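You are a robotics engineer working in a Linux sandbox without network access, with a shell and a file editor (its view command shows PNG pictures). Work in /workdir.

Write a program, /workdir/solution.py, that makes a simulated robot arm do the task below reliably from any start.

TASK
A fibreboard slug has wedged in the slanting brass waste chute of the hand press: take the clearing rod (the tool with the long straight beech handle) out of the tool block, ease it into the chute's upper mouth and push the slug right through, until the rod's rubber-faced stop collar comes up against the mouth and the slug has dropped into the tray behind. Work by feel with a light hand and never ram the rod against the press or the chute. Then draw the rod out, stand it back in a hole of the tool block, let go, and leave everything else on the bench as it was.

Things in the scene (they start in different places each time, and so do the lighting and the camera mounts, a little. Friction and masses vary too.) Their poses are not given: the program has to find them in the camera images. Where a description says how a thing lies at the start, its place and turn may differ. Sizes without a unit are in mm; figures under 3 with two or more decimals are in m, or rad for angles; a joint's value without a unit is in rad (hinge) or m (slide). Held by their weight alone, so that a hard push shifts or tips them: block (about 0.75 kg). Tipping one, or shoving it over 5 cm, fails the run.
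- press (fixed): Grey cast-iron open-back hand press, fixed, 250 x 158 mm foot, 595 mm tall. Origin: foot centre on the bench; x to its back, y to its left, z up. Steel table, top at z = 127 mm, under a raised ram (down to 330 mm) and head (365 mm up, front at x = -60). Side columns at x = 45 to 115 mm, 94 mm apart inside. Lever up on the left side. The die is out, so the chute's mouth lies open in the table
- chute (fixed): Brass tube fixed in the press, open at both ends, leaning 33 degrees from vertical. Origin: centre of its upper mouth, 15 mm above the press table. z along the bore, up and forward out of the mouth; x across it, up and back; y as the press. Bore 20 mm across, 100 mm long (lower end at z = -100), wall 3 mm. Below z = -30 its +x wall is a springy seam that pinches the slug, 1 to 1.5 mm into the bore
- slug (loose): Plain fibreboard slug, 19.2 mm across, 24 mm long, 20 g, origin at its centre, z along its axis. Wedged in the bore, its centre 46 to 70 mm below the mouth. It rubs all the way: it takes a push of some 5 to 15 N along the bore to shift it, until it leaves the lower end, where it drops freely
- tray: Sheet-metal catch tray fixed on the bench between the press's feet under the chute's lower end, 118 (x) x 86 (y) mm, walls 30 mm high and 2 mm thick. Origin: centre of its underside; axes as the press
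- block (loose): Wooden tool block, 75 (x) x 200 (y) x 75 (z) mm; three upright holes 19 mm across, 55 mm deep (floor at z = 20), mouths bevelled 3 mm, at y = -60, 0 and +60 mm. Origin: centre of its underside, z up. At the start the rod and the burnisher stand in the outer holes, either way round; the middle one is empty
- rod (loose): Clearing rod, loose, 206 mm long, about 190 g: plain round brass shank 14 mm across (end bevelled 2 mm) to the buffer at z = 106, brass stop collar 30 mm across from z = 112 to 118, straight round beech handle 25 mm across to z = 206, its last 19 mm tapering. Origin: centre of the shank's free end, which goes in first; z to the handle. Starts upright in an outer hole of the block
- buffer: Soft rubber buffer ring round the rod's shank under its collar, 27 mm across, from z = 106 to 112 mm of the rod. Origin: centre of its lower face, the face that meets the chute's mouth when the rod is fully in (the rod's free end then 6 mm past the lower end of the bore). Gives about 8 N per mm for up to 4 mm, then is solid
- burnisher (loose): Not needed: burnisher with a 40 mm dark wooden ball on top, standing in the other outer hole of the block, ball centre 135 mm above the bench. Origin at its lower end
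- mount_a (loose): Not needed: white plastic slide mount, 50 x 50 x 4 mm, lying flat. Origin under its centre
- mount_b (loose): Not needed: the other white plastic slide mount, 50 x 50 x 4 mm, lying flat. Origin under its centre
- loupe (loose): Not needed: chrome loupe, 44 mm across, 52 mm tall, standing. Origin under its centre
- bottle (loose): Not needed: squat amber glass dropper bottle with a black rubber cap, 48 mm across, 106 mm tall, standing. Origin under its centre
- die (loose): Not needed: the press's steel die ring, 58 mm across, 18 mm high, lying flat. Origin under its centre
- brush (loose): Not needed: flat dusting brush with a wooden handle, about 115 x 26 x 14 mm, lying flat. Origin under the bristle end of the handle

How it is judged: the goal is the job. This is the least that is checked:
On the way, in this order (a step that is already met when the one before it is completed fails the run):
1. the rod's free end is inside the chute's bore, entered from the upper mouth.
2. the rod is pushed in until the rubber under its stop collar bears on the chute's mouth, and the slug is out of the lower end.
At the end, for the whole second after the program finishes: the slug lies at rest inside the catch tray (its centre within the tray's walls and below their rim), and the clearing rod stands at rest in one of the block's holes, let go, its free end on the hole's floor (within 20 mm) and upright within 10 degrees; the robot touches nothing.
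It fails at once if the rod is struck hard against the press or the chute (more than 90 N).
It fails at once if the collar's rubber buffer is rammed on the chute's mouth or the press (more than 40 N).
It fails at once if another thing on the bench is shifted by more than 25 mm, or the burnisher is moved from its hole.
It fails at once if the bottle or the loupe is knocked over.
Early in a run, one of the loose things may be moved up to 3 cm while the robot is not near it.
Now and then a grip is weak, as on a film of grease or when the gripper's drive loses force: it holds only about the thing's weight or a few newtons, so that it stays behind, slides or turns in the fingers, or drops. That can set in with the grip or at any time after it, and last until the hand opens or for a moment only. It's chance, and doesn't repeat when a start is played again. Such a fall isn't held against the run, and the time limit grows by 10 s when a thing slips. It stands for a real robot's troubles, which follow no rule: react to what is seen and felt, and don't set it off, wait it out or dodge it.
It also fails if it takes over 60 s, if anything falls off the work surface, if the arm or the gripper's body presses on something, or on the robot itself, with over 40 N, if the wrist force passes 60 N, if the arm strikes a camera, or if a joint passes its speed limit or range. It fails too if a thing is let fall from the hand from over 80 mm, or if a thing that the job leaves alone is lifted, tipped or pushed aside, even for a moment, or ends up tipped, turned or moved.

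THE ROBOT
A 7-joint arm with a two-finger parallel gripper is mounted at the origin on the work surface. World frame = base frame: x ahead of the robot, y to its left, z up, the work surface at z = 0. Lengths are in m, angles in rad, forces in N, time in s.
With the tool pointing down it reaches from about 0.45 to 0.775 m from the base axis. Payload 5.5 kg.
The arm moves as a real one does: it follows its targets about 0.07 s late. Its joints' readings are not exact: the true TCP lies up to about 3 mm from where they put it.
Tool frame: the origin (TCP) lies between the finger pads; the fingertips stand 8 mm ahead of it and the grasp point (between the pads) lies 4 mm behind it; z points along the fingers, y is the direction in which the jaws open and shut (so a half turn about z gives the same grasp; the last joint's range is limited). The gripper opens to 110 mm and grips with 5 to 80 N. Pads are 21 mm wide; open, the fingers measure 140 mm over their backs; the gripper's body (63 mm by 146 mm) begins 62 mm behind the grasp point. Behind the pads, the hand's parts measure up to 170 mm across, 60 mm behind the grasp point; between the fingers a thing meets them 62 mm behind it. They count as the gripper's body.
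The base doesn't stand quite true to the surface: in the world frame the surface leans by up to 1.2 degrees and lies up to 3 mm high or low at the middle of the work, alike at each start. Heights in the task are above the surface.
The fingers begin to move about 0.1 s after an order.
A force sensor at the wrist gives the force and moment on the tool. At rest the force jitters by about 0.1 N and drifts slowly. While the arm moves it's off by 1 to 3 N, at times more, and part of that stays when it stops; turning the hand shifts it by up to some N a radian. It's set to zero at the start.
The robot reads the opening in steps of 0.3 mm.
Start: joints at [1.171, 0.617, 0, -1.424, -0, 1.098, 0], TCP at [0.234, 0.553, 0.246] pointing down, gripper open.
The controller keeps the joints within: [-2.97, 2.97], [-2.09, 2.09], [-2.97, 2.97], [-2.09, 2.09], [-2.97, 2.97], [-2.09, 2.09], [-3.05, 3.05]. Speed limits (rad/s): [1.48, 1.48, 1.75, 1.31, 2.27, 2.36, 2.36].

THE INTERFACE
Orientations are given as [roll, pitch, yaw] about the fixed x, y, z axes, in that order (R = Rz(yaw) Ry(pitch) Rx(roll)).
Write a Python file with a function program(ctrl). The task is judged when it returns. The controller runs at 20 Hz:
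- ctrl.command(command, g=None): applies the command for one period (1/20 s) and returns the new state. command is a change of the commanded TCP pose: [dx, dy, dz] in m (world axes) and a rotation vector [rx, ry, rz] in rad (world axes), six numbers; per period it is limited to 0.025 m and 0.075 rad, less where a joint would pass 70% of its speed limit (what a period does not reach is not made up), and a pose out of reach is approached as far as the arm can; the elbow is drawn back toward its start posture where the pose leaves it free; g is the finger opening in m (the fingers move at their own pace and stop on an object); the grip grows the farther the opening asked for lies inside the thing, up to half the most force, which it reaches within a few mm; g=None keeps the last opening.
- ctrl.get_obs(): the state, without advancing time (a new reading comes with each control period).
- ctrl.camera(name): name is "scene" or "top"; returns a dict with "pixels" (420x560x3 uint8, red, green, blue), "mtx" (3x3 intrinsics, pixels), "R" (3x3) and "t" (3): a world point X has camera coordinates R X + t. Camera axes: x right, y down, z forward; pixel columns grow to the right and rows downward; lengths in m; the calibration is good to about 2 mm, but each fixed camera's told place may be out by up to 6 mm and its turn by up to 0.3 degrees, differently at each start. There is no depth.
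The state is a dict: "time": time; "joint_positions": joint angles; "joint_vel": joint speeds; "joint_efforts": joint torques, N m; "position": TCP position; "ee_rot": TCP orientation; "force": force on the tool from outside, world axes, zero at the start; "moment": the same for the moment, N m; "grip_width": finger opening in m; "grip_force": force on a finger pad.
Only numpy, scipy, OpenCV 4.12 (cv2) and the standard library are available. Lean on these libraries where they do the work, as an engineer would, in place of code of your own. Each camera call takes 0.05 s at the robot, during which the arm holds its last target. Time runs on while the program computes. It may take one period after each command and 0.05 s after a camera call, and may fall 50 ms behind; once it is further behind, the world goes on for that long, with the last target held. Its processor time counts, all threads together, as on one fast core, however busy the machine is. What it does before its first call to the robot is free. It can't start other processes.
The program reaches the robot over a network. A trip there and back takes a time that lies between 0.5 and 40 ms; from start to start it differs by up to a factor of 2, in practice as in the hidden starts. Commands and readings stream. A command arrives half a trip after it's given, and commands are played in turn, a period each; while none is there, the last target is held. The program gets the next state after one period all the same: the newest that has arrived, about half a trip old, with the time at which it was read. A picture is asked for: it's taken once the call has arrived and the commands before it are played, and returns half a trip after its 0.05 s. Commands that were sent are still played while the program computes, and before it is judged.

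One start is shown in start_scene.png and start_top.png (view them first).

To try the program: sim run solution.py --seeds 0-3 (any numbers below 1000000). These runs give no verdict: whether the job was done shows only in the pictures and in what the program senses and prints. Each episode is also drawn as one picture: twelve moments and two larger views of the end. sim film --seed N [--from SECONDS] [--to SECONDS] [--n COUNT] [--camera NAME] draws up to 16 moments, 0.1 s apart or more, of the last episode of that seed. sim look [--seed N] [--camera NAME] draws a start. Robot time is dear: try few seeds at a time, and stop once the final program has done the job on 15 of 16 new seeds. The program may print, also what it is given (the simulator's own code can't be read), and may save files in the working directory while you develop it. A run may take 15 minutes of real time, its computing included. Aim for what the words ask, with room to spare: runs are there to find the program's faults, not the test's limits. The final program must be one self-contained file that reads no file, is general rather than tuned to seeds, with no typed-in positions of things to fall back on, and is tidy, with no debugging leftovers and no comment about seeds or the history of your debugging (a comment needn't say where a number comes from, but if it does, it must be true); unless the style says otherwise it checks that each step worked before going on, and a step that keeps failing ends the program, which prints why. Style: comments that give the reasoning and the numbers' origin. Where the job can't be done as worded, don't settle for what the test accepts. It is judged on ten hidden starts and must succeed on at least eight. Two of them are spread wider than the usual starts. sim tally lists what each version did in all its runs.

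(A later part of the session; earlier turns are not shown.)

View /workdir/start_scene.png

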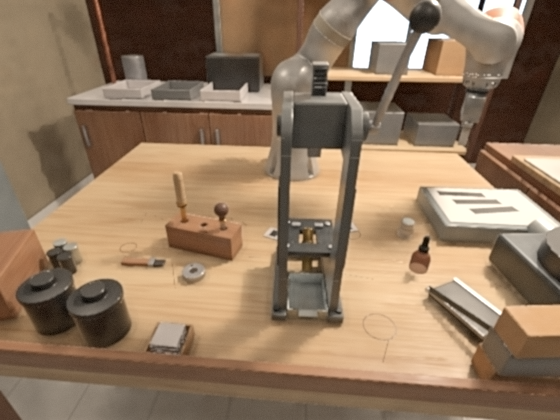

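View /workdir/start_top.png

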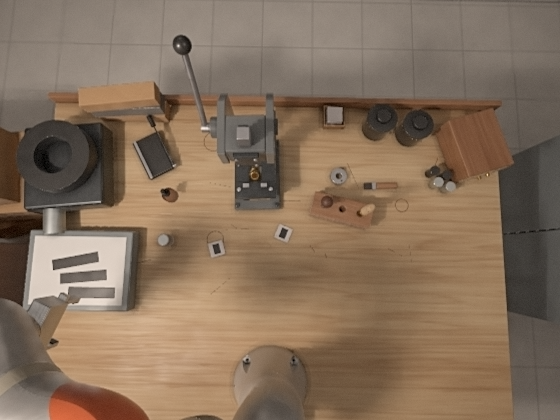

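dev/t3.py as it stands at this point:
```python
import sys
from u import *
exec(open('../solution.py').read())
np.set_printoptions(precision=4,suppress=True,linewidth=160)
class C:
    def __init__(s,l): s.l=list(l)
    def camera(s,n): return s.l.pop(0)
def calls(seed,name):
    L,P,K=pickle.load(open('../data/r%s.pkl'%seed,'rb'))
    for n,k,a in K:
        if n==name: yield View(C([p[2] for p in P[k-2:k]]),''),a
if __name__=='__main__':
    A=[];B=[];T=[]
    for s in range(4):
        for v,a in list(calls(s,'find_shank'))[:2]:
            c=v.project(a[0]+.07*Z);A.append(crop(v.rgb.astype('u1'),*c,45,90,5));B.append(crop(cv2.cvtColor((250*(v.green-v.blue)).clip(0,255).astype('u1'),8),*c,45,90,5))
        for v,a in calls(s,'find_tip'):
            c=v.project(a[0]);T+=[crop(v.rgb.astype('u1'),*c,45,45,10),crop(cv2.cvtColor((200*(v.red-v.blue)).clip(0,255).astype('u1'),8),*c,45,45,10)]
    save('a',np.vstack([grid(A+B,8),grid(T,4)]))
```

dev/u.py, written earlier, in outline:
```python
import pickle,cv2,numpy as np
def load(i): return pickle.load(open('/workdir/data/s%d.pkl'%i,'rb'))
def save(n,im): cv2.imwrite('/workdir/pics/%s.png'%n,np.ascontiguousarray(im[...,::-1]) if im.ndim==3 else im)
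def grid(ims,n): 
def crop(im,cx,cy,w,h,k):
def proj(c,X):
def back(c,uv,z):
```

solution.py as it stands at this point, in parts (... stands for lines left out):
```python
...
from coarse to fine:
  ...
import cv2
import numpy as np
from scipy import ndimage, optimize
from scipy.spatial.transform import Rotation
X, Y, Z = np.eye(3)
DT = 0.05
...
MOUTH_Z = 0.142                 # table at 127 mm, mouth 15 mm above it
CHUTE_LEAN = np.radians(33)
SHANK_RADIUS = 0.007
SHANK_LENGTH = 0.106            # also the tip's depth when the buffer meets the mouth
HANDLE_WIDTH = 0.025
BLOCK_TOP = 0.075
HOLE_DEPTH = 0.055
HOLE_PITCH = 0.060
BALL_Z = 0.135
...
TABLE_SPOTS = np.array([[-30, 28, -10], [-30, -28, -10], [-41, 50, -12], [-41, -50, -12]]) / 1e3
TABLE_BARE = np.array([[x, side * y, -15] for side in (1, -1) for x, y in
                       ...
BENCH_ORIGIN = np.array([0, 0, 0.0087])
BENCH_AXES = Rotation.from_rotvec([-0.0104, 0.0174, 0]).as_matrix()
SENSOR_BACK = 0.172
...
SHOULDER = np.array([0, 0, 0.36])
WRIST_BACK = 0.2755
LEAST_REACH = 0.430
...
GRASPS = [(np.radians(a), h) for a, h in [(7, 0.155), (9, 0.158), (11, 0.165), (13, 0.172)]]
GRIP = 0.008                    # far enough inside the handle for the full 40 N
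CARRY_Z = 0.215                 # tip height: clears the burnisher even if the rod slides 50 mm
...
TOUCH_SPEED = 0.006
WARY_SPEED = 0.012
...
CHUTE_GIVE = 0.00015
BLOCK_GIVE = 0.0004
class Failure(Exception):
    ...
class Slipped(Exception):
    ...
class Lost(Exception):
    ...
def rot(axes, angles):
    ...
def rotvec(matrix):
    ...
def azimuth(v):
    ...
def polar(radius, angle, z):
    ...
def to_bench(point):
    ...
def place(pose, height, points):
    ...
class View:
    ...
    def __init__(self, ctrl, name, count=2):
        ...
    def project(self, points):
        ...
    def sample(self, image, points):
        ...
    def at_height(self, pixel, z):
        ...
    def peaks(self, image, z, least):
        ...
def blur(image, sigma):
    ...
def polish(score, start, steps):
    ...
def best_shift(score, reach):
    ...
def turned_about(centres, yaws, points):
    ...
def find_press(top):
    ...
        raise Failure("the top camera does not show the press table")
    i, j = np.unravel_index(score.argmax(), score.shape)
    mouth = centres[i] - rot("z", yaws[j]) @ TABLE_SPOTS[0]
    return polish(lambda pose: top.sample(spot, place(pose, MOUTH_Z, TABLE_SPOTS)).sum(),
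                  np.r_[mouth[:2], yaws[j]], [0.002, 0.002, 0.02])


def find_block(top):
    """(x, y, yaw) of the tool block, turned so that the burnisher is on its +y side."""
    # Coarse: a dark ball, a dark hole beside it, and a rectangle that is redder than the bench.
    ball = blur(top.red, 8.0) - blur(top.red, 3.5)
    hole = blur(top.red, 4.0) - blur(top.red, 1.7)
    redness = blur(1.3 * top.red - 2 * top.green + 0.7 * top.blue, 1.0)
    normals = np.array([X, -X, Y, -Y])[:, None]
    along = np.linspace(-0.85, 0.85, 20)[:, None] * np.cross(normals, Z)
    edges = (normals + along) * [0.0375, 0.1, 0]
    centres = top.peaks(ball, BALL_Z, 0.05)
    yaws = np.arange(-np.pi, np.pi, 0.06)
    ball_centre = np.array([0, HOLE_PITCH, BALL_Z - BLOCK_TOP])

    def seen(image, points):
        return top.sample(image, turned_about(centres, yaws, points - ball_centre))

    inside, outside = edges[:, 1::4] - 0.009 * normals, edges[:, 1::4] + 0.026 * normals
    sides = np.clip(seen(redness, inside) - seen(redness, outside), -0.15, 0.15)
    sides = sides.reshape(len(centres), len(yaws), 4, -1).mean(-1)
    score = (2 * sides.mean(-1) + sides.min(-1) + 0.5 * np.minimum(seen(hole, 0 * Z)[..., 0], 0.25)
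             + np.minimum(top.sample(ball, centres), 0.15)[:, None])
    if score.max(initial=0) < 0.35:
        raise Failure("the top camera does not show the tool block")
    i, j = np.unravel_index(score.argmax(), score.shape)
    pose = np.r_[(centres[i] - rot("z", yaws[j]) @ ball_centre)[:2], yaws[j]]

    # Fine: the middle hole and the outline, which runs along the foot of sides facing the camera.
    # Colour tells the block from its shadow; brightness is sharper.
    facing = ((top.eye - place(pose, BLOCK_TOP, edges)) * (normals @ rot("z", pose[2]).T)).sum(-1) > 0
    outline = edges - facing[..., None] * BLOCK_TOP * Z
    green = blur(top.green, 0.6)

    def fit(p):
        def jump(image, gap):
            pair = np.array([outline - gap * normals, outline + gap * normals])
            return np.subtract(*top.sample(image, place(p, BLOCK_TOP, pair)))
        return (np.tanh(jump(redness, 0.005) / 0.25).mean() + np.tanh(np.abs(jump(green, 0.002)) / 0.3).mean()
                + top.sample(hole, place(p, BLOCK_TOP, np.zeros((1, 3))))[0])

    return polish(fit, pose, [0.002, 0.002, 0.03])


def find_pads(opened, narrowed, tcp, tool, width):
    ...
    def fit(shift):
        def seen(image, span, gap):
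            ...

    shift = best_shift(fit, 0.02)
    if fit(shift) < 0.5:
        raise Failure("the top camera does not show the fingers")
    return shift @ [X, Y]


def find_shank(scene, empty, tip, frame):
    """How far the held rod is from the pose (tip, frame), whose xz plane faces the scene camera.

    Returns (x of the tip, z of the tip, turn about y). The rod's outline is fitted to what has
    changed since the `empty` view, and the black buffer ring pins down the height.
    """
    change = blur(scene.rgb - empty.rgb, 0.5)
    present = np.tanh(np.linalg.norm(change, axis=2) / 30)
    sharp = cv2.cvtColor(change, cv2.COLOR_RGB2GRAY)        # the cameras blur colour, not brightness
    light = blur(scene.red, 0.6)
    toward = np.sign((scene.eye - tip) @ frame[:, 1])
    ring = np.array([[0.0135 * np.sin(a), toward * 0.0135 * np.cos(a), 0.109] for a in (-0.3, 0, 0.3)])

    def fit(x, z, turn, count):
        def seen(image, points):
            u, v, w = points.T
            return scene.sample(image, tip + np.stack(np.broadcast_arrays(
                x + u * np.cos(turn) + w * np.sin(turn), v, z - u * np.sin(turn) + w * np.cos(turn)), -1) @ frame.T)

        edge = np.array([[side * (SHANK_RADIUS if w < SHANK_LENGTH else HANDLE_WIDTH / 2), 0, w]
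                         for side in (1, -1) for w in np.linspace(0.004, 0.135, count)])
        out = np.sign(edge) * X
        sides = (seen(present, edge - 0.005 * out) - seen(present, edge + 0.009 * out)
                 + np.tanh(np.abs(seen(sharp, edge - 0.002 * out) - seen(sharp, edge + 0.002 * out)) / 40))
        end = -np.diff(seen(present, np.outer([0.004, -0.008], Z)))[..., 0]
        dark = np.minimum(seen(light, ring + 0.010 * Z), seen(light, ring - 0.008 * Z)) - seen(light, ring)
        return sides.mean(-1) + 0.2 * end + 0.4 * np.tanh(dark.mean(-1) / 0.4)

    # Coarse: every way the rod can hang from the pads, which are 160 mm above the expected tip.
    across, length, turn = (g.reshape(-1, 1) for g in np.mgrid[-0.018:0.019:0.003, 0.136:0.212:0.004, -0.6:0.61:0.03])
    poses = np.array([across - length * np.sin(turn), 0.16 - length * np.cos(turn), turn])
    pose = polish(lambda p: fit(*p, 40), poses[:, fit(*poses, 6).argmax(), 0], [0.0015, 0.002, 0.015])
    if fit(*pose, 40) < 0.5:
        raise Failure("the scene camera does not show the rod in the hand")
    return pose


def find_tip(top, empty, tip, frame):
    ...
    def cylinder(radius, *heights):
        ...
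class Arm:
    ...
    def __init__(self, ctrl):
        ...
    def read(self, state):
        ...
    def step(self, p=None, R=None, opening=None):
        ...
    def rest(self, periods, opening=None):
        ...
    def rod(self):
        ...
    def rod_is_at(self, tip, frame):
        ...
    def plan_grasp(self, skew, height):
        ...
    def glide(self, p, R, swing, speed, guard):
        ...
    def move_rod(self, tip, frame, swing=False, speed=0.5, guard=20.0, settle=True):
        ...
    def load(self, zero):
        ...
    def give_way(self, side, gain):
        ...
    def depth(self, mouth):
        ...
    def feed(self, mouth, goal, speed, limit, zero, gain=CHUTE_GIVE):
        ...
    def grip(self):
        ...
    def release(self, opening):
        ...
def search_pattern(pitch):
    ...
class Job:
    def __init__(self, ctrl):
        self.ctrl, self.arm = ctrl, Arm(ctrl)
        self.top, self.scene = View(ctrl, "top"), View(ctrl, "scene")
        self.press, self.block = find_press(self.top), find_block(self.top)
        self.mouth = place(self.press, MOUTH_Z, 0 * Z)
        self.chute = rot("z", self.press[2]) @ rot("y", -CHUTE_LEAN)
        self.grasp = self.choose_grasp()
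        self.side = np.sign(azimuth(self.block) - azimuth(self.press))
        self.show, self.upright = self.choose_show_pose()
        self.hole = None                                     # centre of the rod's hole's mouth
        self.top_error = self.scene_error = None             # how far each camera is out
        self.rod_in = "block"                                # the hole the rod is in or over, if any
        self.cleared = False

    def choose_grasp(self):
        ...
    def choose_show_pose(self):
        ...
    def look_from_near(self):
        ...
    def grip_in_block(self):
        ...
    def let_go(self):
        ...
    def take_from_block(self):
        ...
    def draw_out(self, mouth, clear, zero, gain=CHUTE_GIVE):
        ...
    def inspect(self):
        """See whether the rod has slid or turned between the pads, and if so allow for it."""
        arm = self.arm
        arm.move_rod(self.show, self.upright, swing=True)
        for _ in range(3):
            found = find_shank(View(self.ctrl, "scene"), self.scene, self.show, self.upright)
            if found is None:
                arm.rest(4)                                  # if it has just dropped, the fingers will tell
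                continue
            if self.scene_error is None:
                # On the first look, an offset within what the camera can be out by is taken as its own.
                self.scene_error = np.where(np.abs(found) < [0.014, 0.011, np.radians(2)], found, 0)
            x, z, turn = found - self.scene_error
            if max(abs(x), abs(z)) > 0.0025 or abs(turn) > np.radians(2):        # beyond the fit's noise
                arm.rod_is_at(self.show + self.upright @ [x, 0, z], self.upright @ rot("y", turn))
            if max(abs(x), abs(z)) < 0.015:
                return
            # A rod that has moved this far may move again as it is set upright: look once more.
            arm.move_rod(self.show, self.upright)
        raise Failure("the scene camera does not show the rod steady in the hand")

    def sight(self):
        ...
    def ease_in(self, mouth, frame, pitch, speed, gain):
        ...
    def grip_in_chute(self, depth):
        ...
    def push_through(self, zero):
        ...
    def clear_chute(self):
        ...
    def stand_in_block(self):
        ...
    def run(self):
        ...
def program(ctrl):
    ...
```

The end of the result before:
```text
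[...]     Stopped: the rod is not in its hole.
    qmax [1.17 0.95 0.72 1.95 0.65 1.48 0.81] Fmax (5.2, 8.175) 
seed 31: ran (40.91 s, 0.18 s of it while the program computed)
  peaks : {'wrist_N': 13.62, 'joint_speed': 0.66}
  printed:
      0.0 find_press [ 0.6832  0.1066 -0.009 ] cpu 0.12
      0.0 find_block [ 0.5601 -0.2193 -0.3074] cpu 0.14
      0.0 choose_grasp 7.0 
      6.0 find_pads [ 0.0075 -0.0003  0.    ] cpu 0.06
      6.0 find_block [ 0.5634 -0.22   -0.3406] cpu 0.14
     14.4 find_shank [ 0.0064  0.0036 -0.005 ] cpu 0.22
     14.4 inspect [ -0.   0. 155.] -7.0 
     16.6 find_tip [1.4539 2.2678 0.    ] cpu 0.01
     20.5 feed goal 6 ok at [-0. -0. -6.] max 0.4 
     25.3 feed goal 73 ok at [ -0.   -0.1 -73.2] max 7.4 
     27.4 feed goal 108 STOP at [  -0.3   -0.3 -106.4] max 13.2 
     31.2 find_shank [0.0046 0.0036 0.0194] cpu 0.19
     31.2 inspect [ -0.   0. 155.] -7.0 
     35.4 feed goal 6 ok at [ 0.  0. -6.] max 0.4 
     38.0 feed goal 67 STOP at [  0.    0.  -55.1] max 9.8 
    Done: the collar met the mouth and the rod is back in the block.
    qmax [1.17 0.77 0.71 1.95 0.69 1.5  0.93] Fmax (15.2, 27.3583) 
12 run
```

```bash
cd /workdir/dev; for i in $(seq 20 31); do cp ../data/r$i.pkl ../data/rq$i.pkl; done; python3 - <<'E'
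from t3 import *
A=[];S=[];T=[]
for s in range(20,32):
    v,a=list(calls(s,'find_block'))[1];b=find_block(v)
    if s==25: A.append(crop(v.rgb.astype('u1'),330,190,300,270,1.5));continue
    c=v.project(place(b,.11,0*Z));k=4.5;im=crop(v.rgb.astype('u1'),*c,100,90,k)
    def P(x): return tuple(((v.project(place(b,0,np.array(x,float)))-c+[50,45])*k).round().astype(int).tolist())
    q=[[.0375,.1,.075],[-.0375,.1,.075],[-.0375,-.1,.075],[.0375,-.1,.075],[0,0,.075],[0,.06,.135],[0,-.06,.075],[0,-.06,.226]]
    for x in q: cv2.circle(im,P(x),2,(0,255,0))
    A.append(im)
save('a',grid(A,4))
for s,n in((22,4),(24,2),(26,2),(27,4),(29,6)):
    e=View(C([p[2] for p in pickle.load(open('../data/r%d.pkl'%s,'rb'))[1][2:4]]),'')
    for v,a in list(calls(s,'find_shank'))[:n]:
        c=v.project(a[0]+.1*Z);im=crop(v.rgb.astype('u1'),*c,40,100,5);x,z,t=find_shank(v,e,*a)
        for w in(0,.109,.206): cv2.circle(im,((v.project(a[0]+a[1]@[x+w*np.sin(t),0,z+w*np.cos(t)])-c+[20,50])*5).round().astype(int).tolist(),2,(0,255,0))
        cv2.putText(im,str(s),(0,15),0,.5,(0,255,0));S.append(im)
for s in(22,29):
    for v,a in list(calls(s,'find_tip'))[:2]: T.append(crop((v.rgb*1.3).clip(0,255).astype('u1'),*v.project(a[0]),45,45,10))
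save('b',np.vstack([grid(S,9),grid(T,4)]))
plot(pickle.load(open('../data/r29.pkl','rb'))[0],'c',8,42)
E
```

View /workdir/pics/a.png

View /workdir/pics/b.png

View /workdir/pics/c.png

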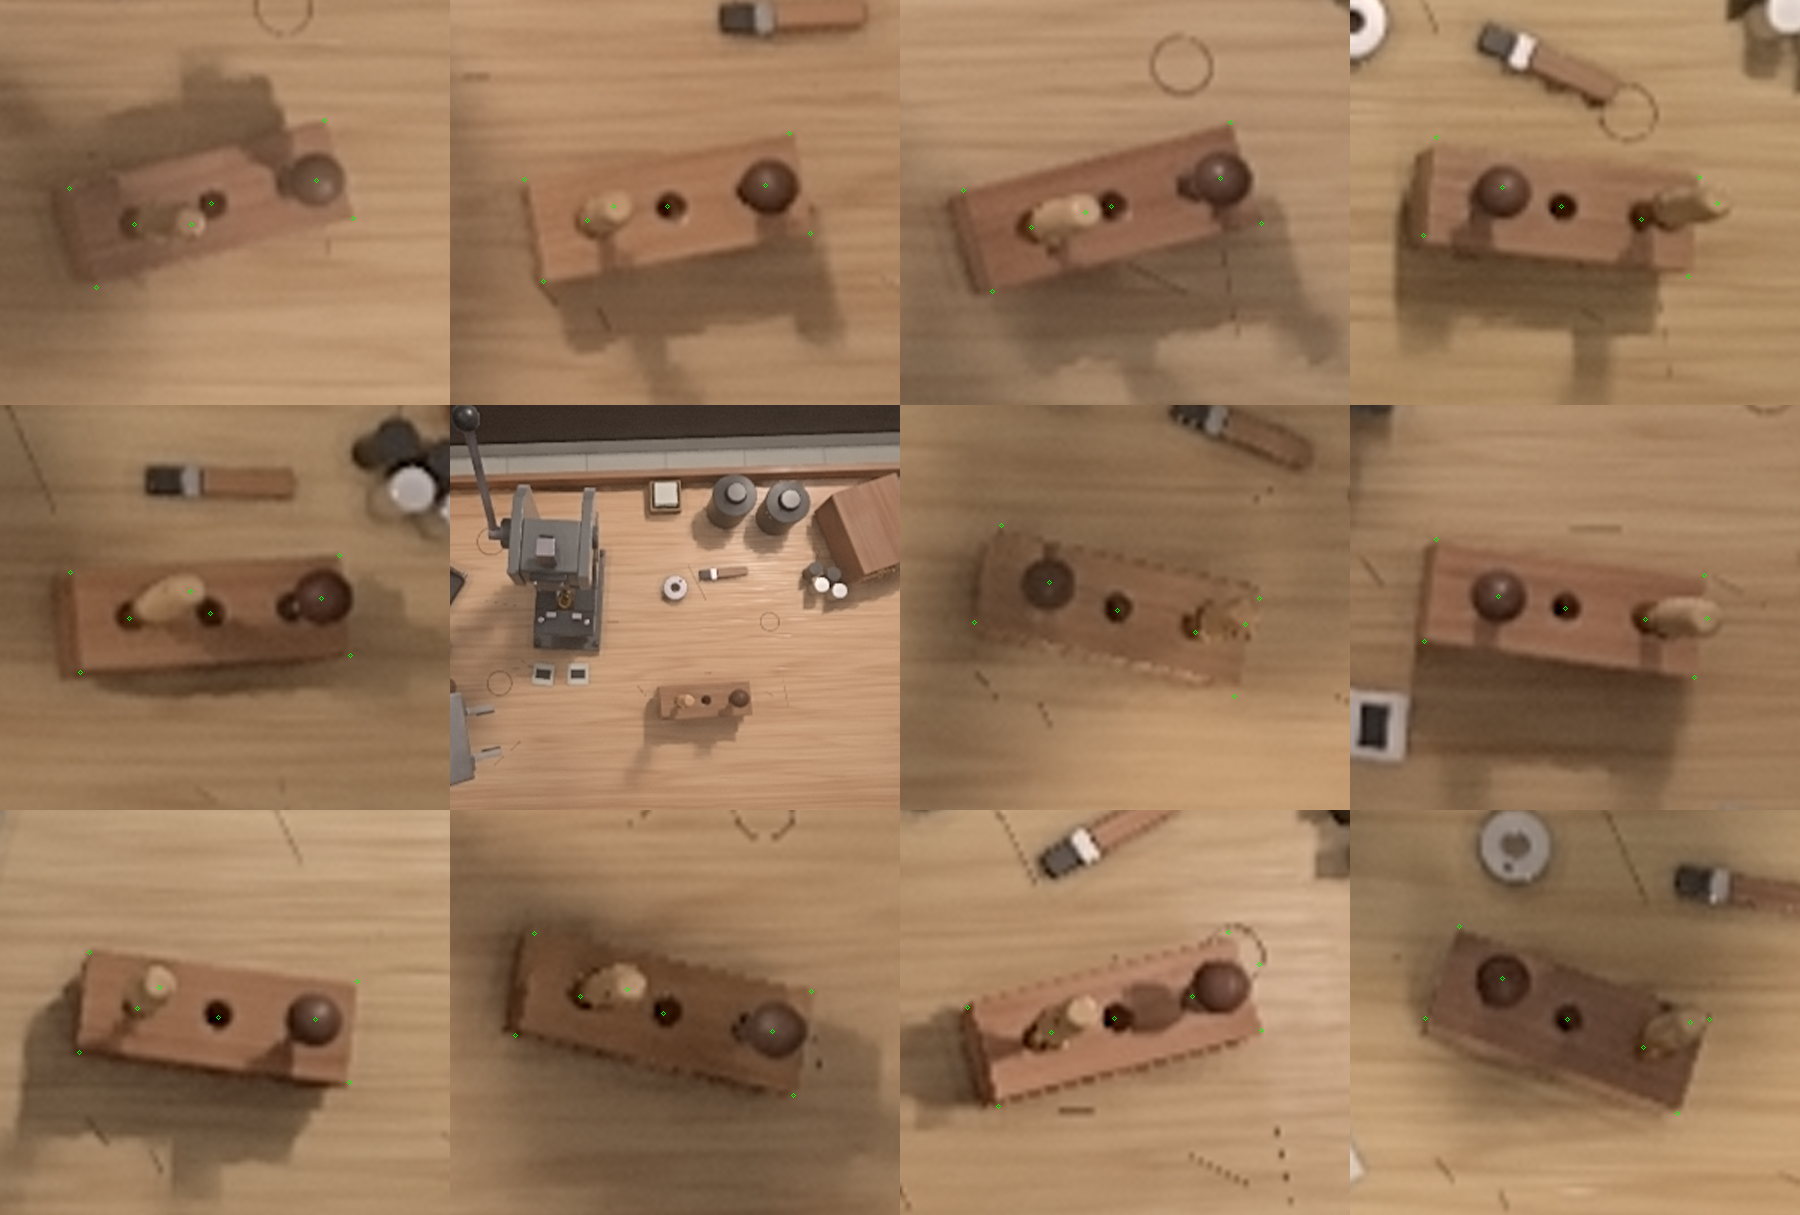

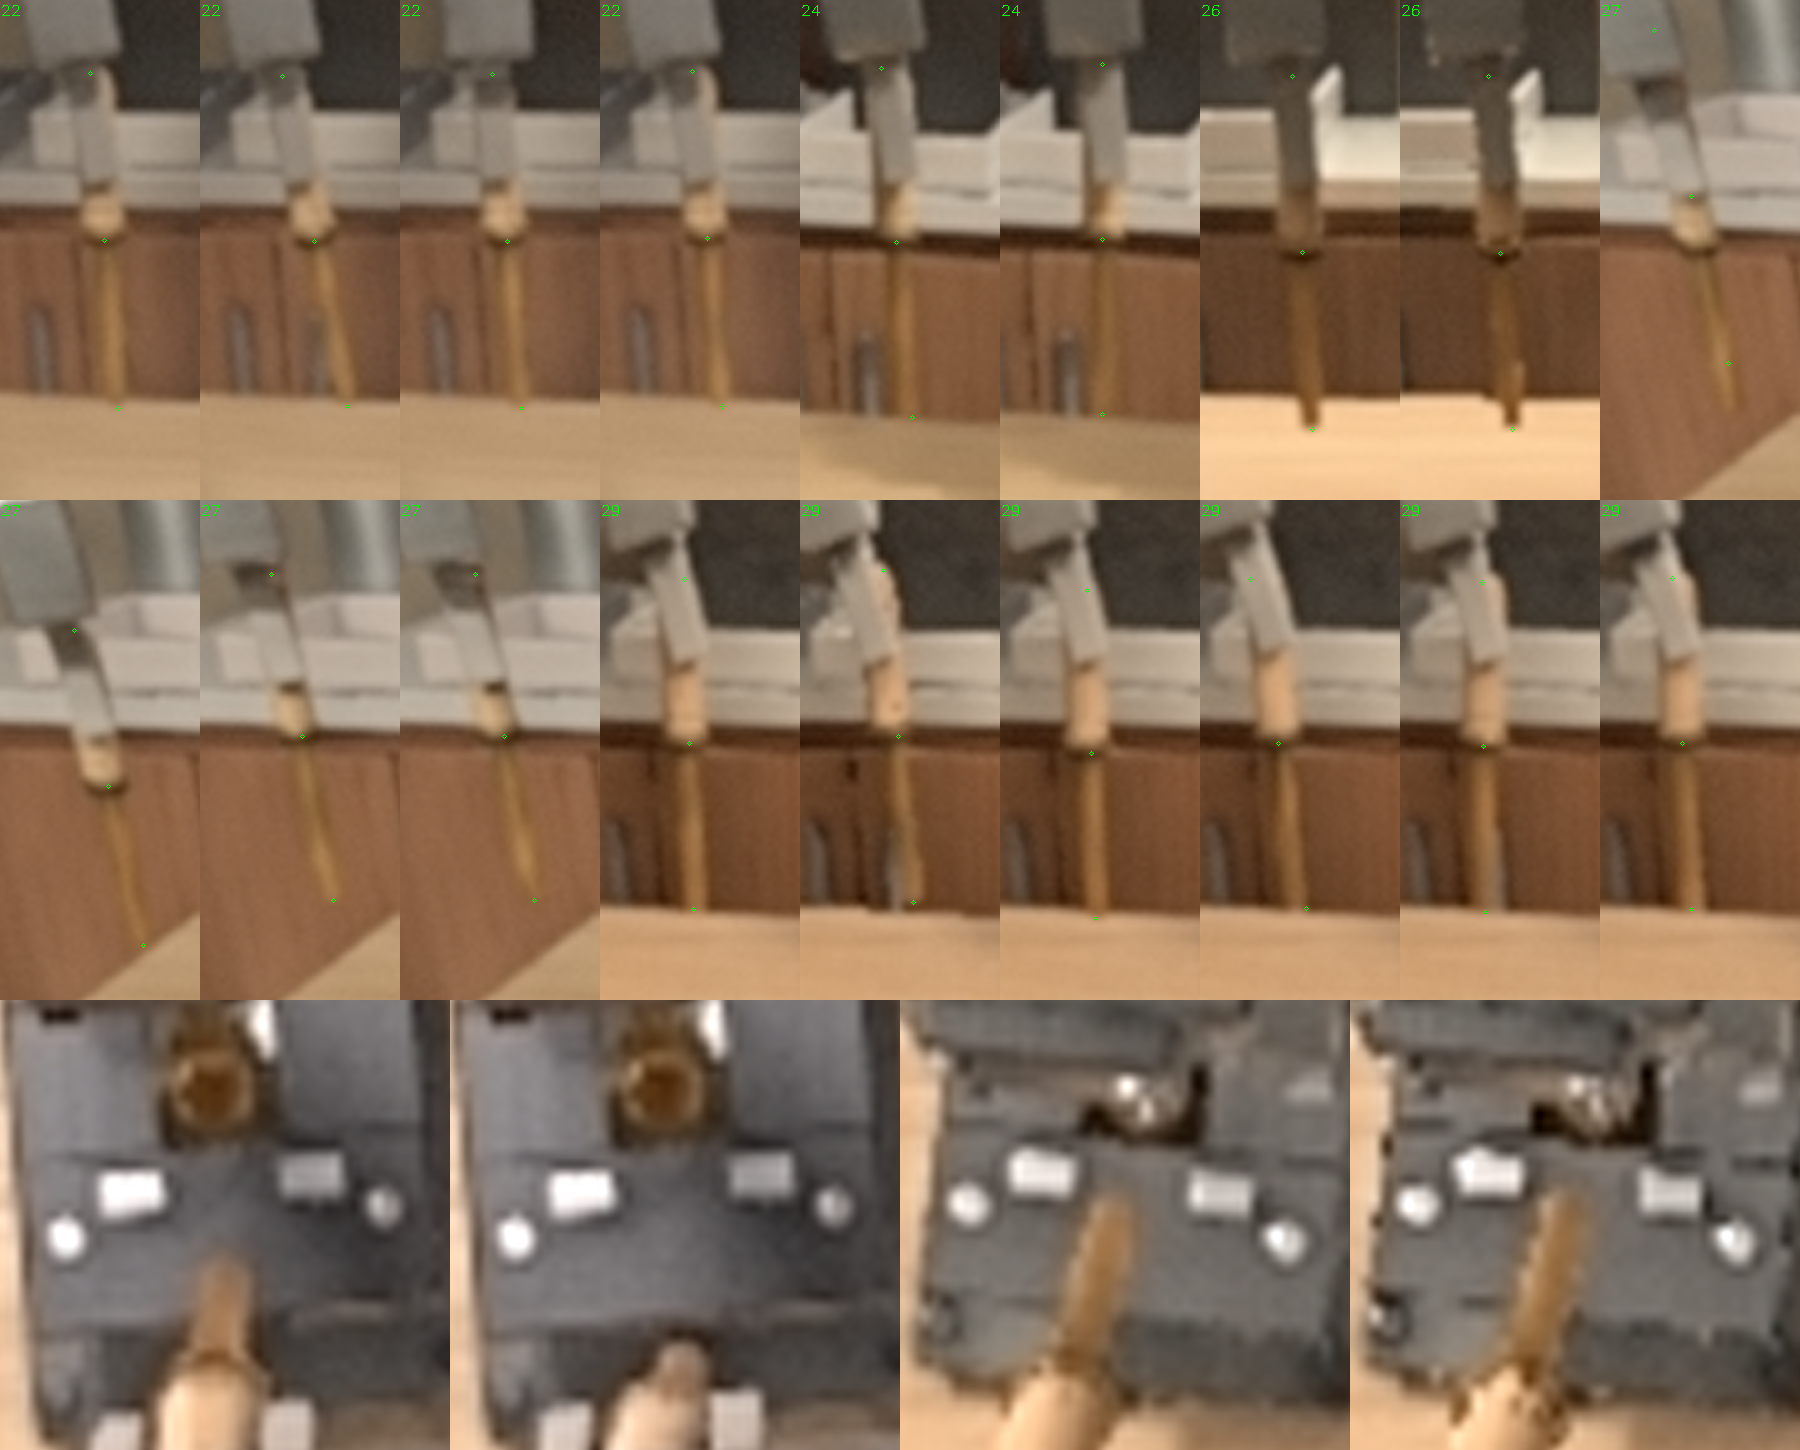

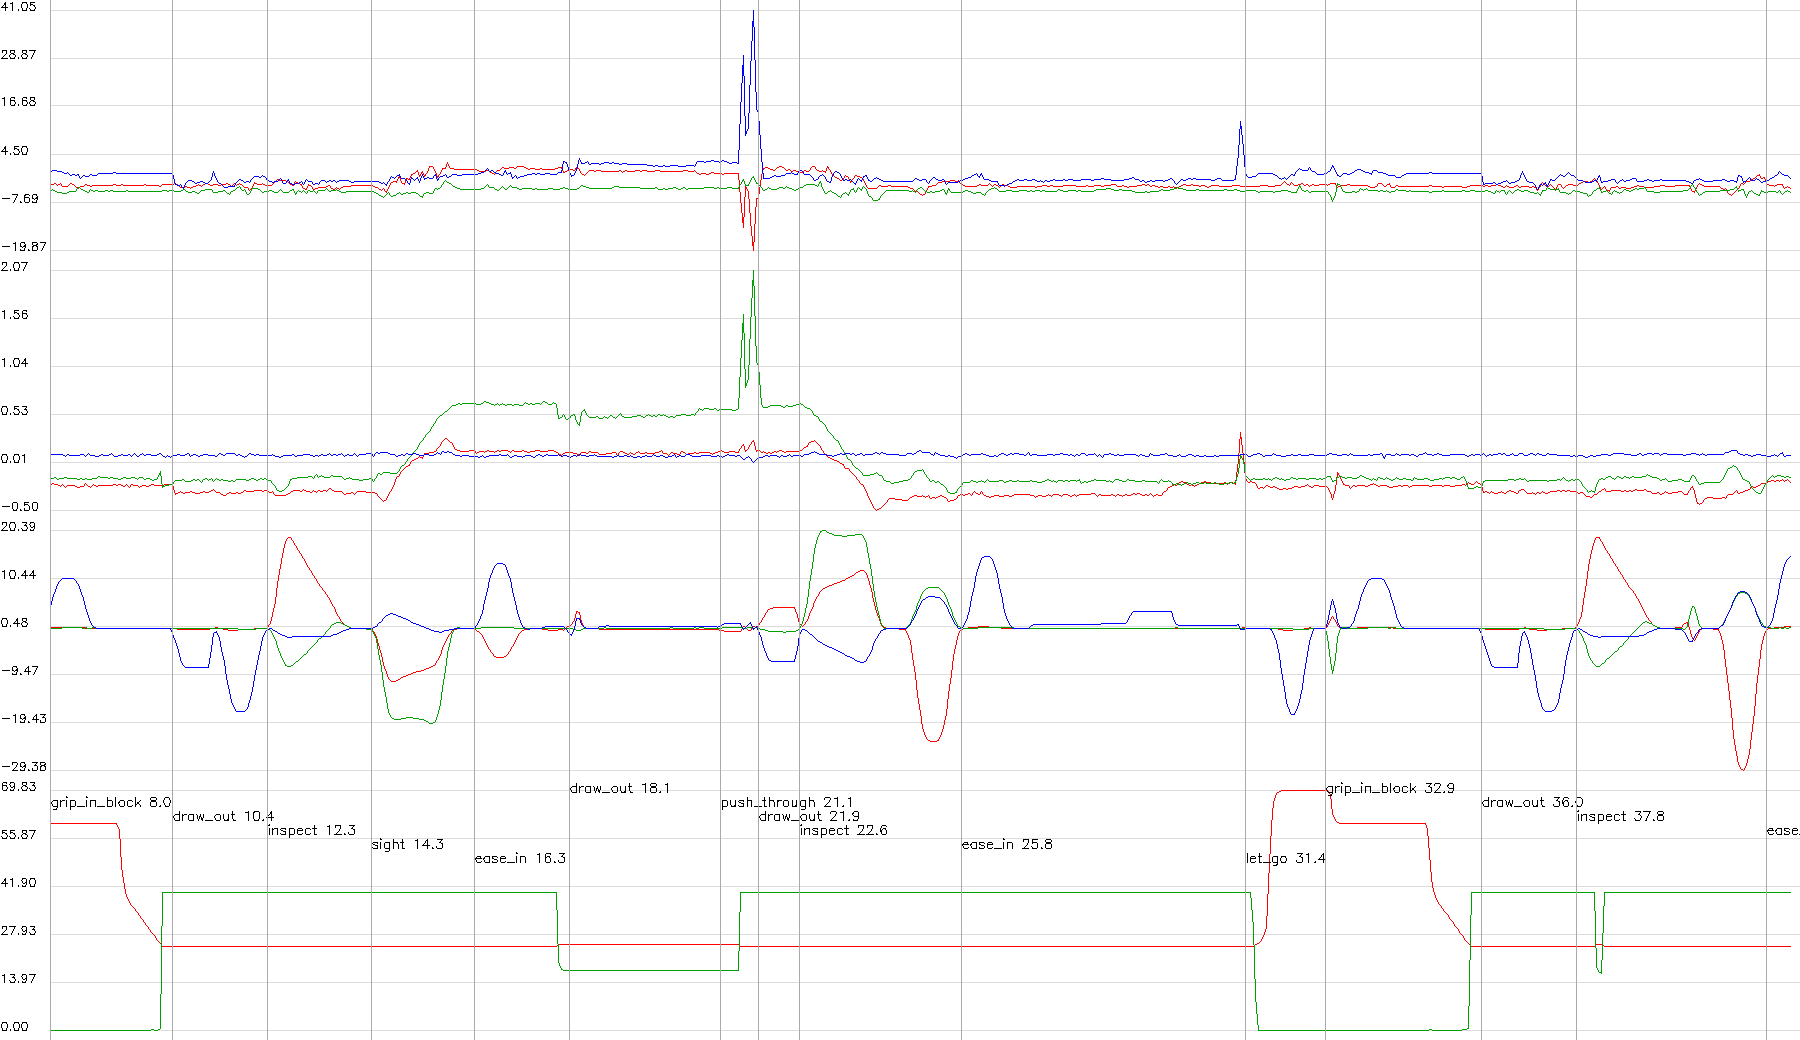

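```bash
cd /workdir/dev; cat > ev.py <<'E'
from u import *
import sys,itertools
for s in sys.argv[1:]:
    L=pickle.load(open('../data/r%s.pkl'%s,'rb'))[0];out=[]
    for k,g in itertools.groupby(range(len(L)),lambda i:L[i]['grip_force']<38):
        g=list(g);a=L[g[0]]
        if k and g[0]>0 and a['tag'] not in('let_go','stand_in_block','grip_in_chute','regrip_in_block'):
            out.append('%s %.1f-%.1f F%s w%.1f'%(a['tag'],a['time'],L[g[-1]]['time'],[round(L[i]['grip_force'],1) for i in g[:5]],L[g[min(2,len(g)-1)]]['grip_width']*1e3))
    if out: print(s,out)
E
python3 ev.py $(seq 20 31) p2 p3 p6 p7 p8 p9 p10 p11; python3 - <<'E'
from u import *
L=pickle.load(open('../data/r22.pkl','rb'))[0];plot(L,'c',13,42)
for l in pickle.load(open('../data/r26.pkl','rb'))[0]:
    if 31<l['time']<41 and l['grip_force']<38: print(l['time'],l['grip_force'],l['tag'],end=';')
E
sim tally | tail -3
```

View /workdir/pics/c.png

```text
22 ['draw_out 10.6-15.6 F[33.6, 32.9, 32.9, 32.9, 32.9] w24.4']
23 ['draw_out 11.1-16.1 F[35.0, 26.7, 25.8, 25.7, 25.7] w24.4']
26 ['draw_out 11.6-11.6 F[22.8] w24.4']
29 ['ease_in 17.9-21.4 F[19.9, 17.6, 17.3, 17.3, 17.3] w24.7', 'inspect 38.2-38.3 F[18.4, 16.7, 16.6] w24.7']
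p2 ['inspect 41.1-42.5 F[33.1, 15.4, 0.8, 0.0, 0.0] w25.1']
p3 ['inspect 39.5-40.8 F[29.9, 9.8, 0.0, 0.0, 0.0] w25.1']
p6 ['inspect 40.4-41.8 F[33.0, 14.9, 0.0, 0.0, 0.0] w25.1']
p7 ['take_from_block 11.0-11.1 F[29.9, 10.8, 9.5, 9.3] w24.7', 'inspect 41.8-43.2 F[32.8, 14.7, 0.0, 0.0, 0.0] w25.1']
p8 ['inspect 42.6-44.0 F[33.0, 14.9, 0.0, 0.0, 0.0] w25.1']
p9 ['inspect 50.2-51.5 F[33.0, 15.0, 0.1, 0.0, 0.0] w25.1']
p10 ['inspect 41.1-42.5 F[33.0, 14.9, 0.0, 0.0, 0.0] w25.1']
p11 ['inspect 40.4-41.8 F[33.0, 14.9, 0.0, 0.0, 0.0] w25.1']
40.5833 29.85790729522705 let_go;40.6333 9.816815257072449 let_go;40.6833 0.0 let_go;40.7333 0.0 let_go;40.7833 0.0 let_go;40.8333 0.0 let_go;40.8833 0.0 let_go;40.9333 0.0 let_go;40.9833 0.0 let_go;version 8, dev/run.py: 8 runs, on seeds 2-3,6-11; peak wrist force 18 N, highest fall 22 mm, largest shift of a thing to be left alone 0 mm
version 9, dev/run.py: 12 runs, on seeds 20-31; peak wrist force 38 N, highest fall 19 mm, largest shift of a thing to be left alone 0 mm
The program as it stands hasn't run.
```

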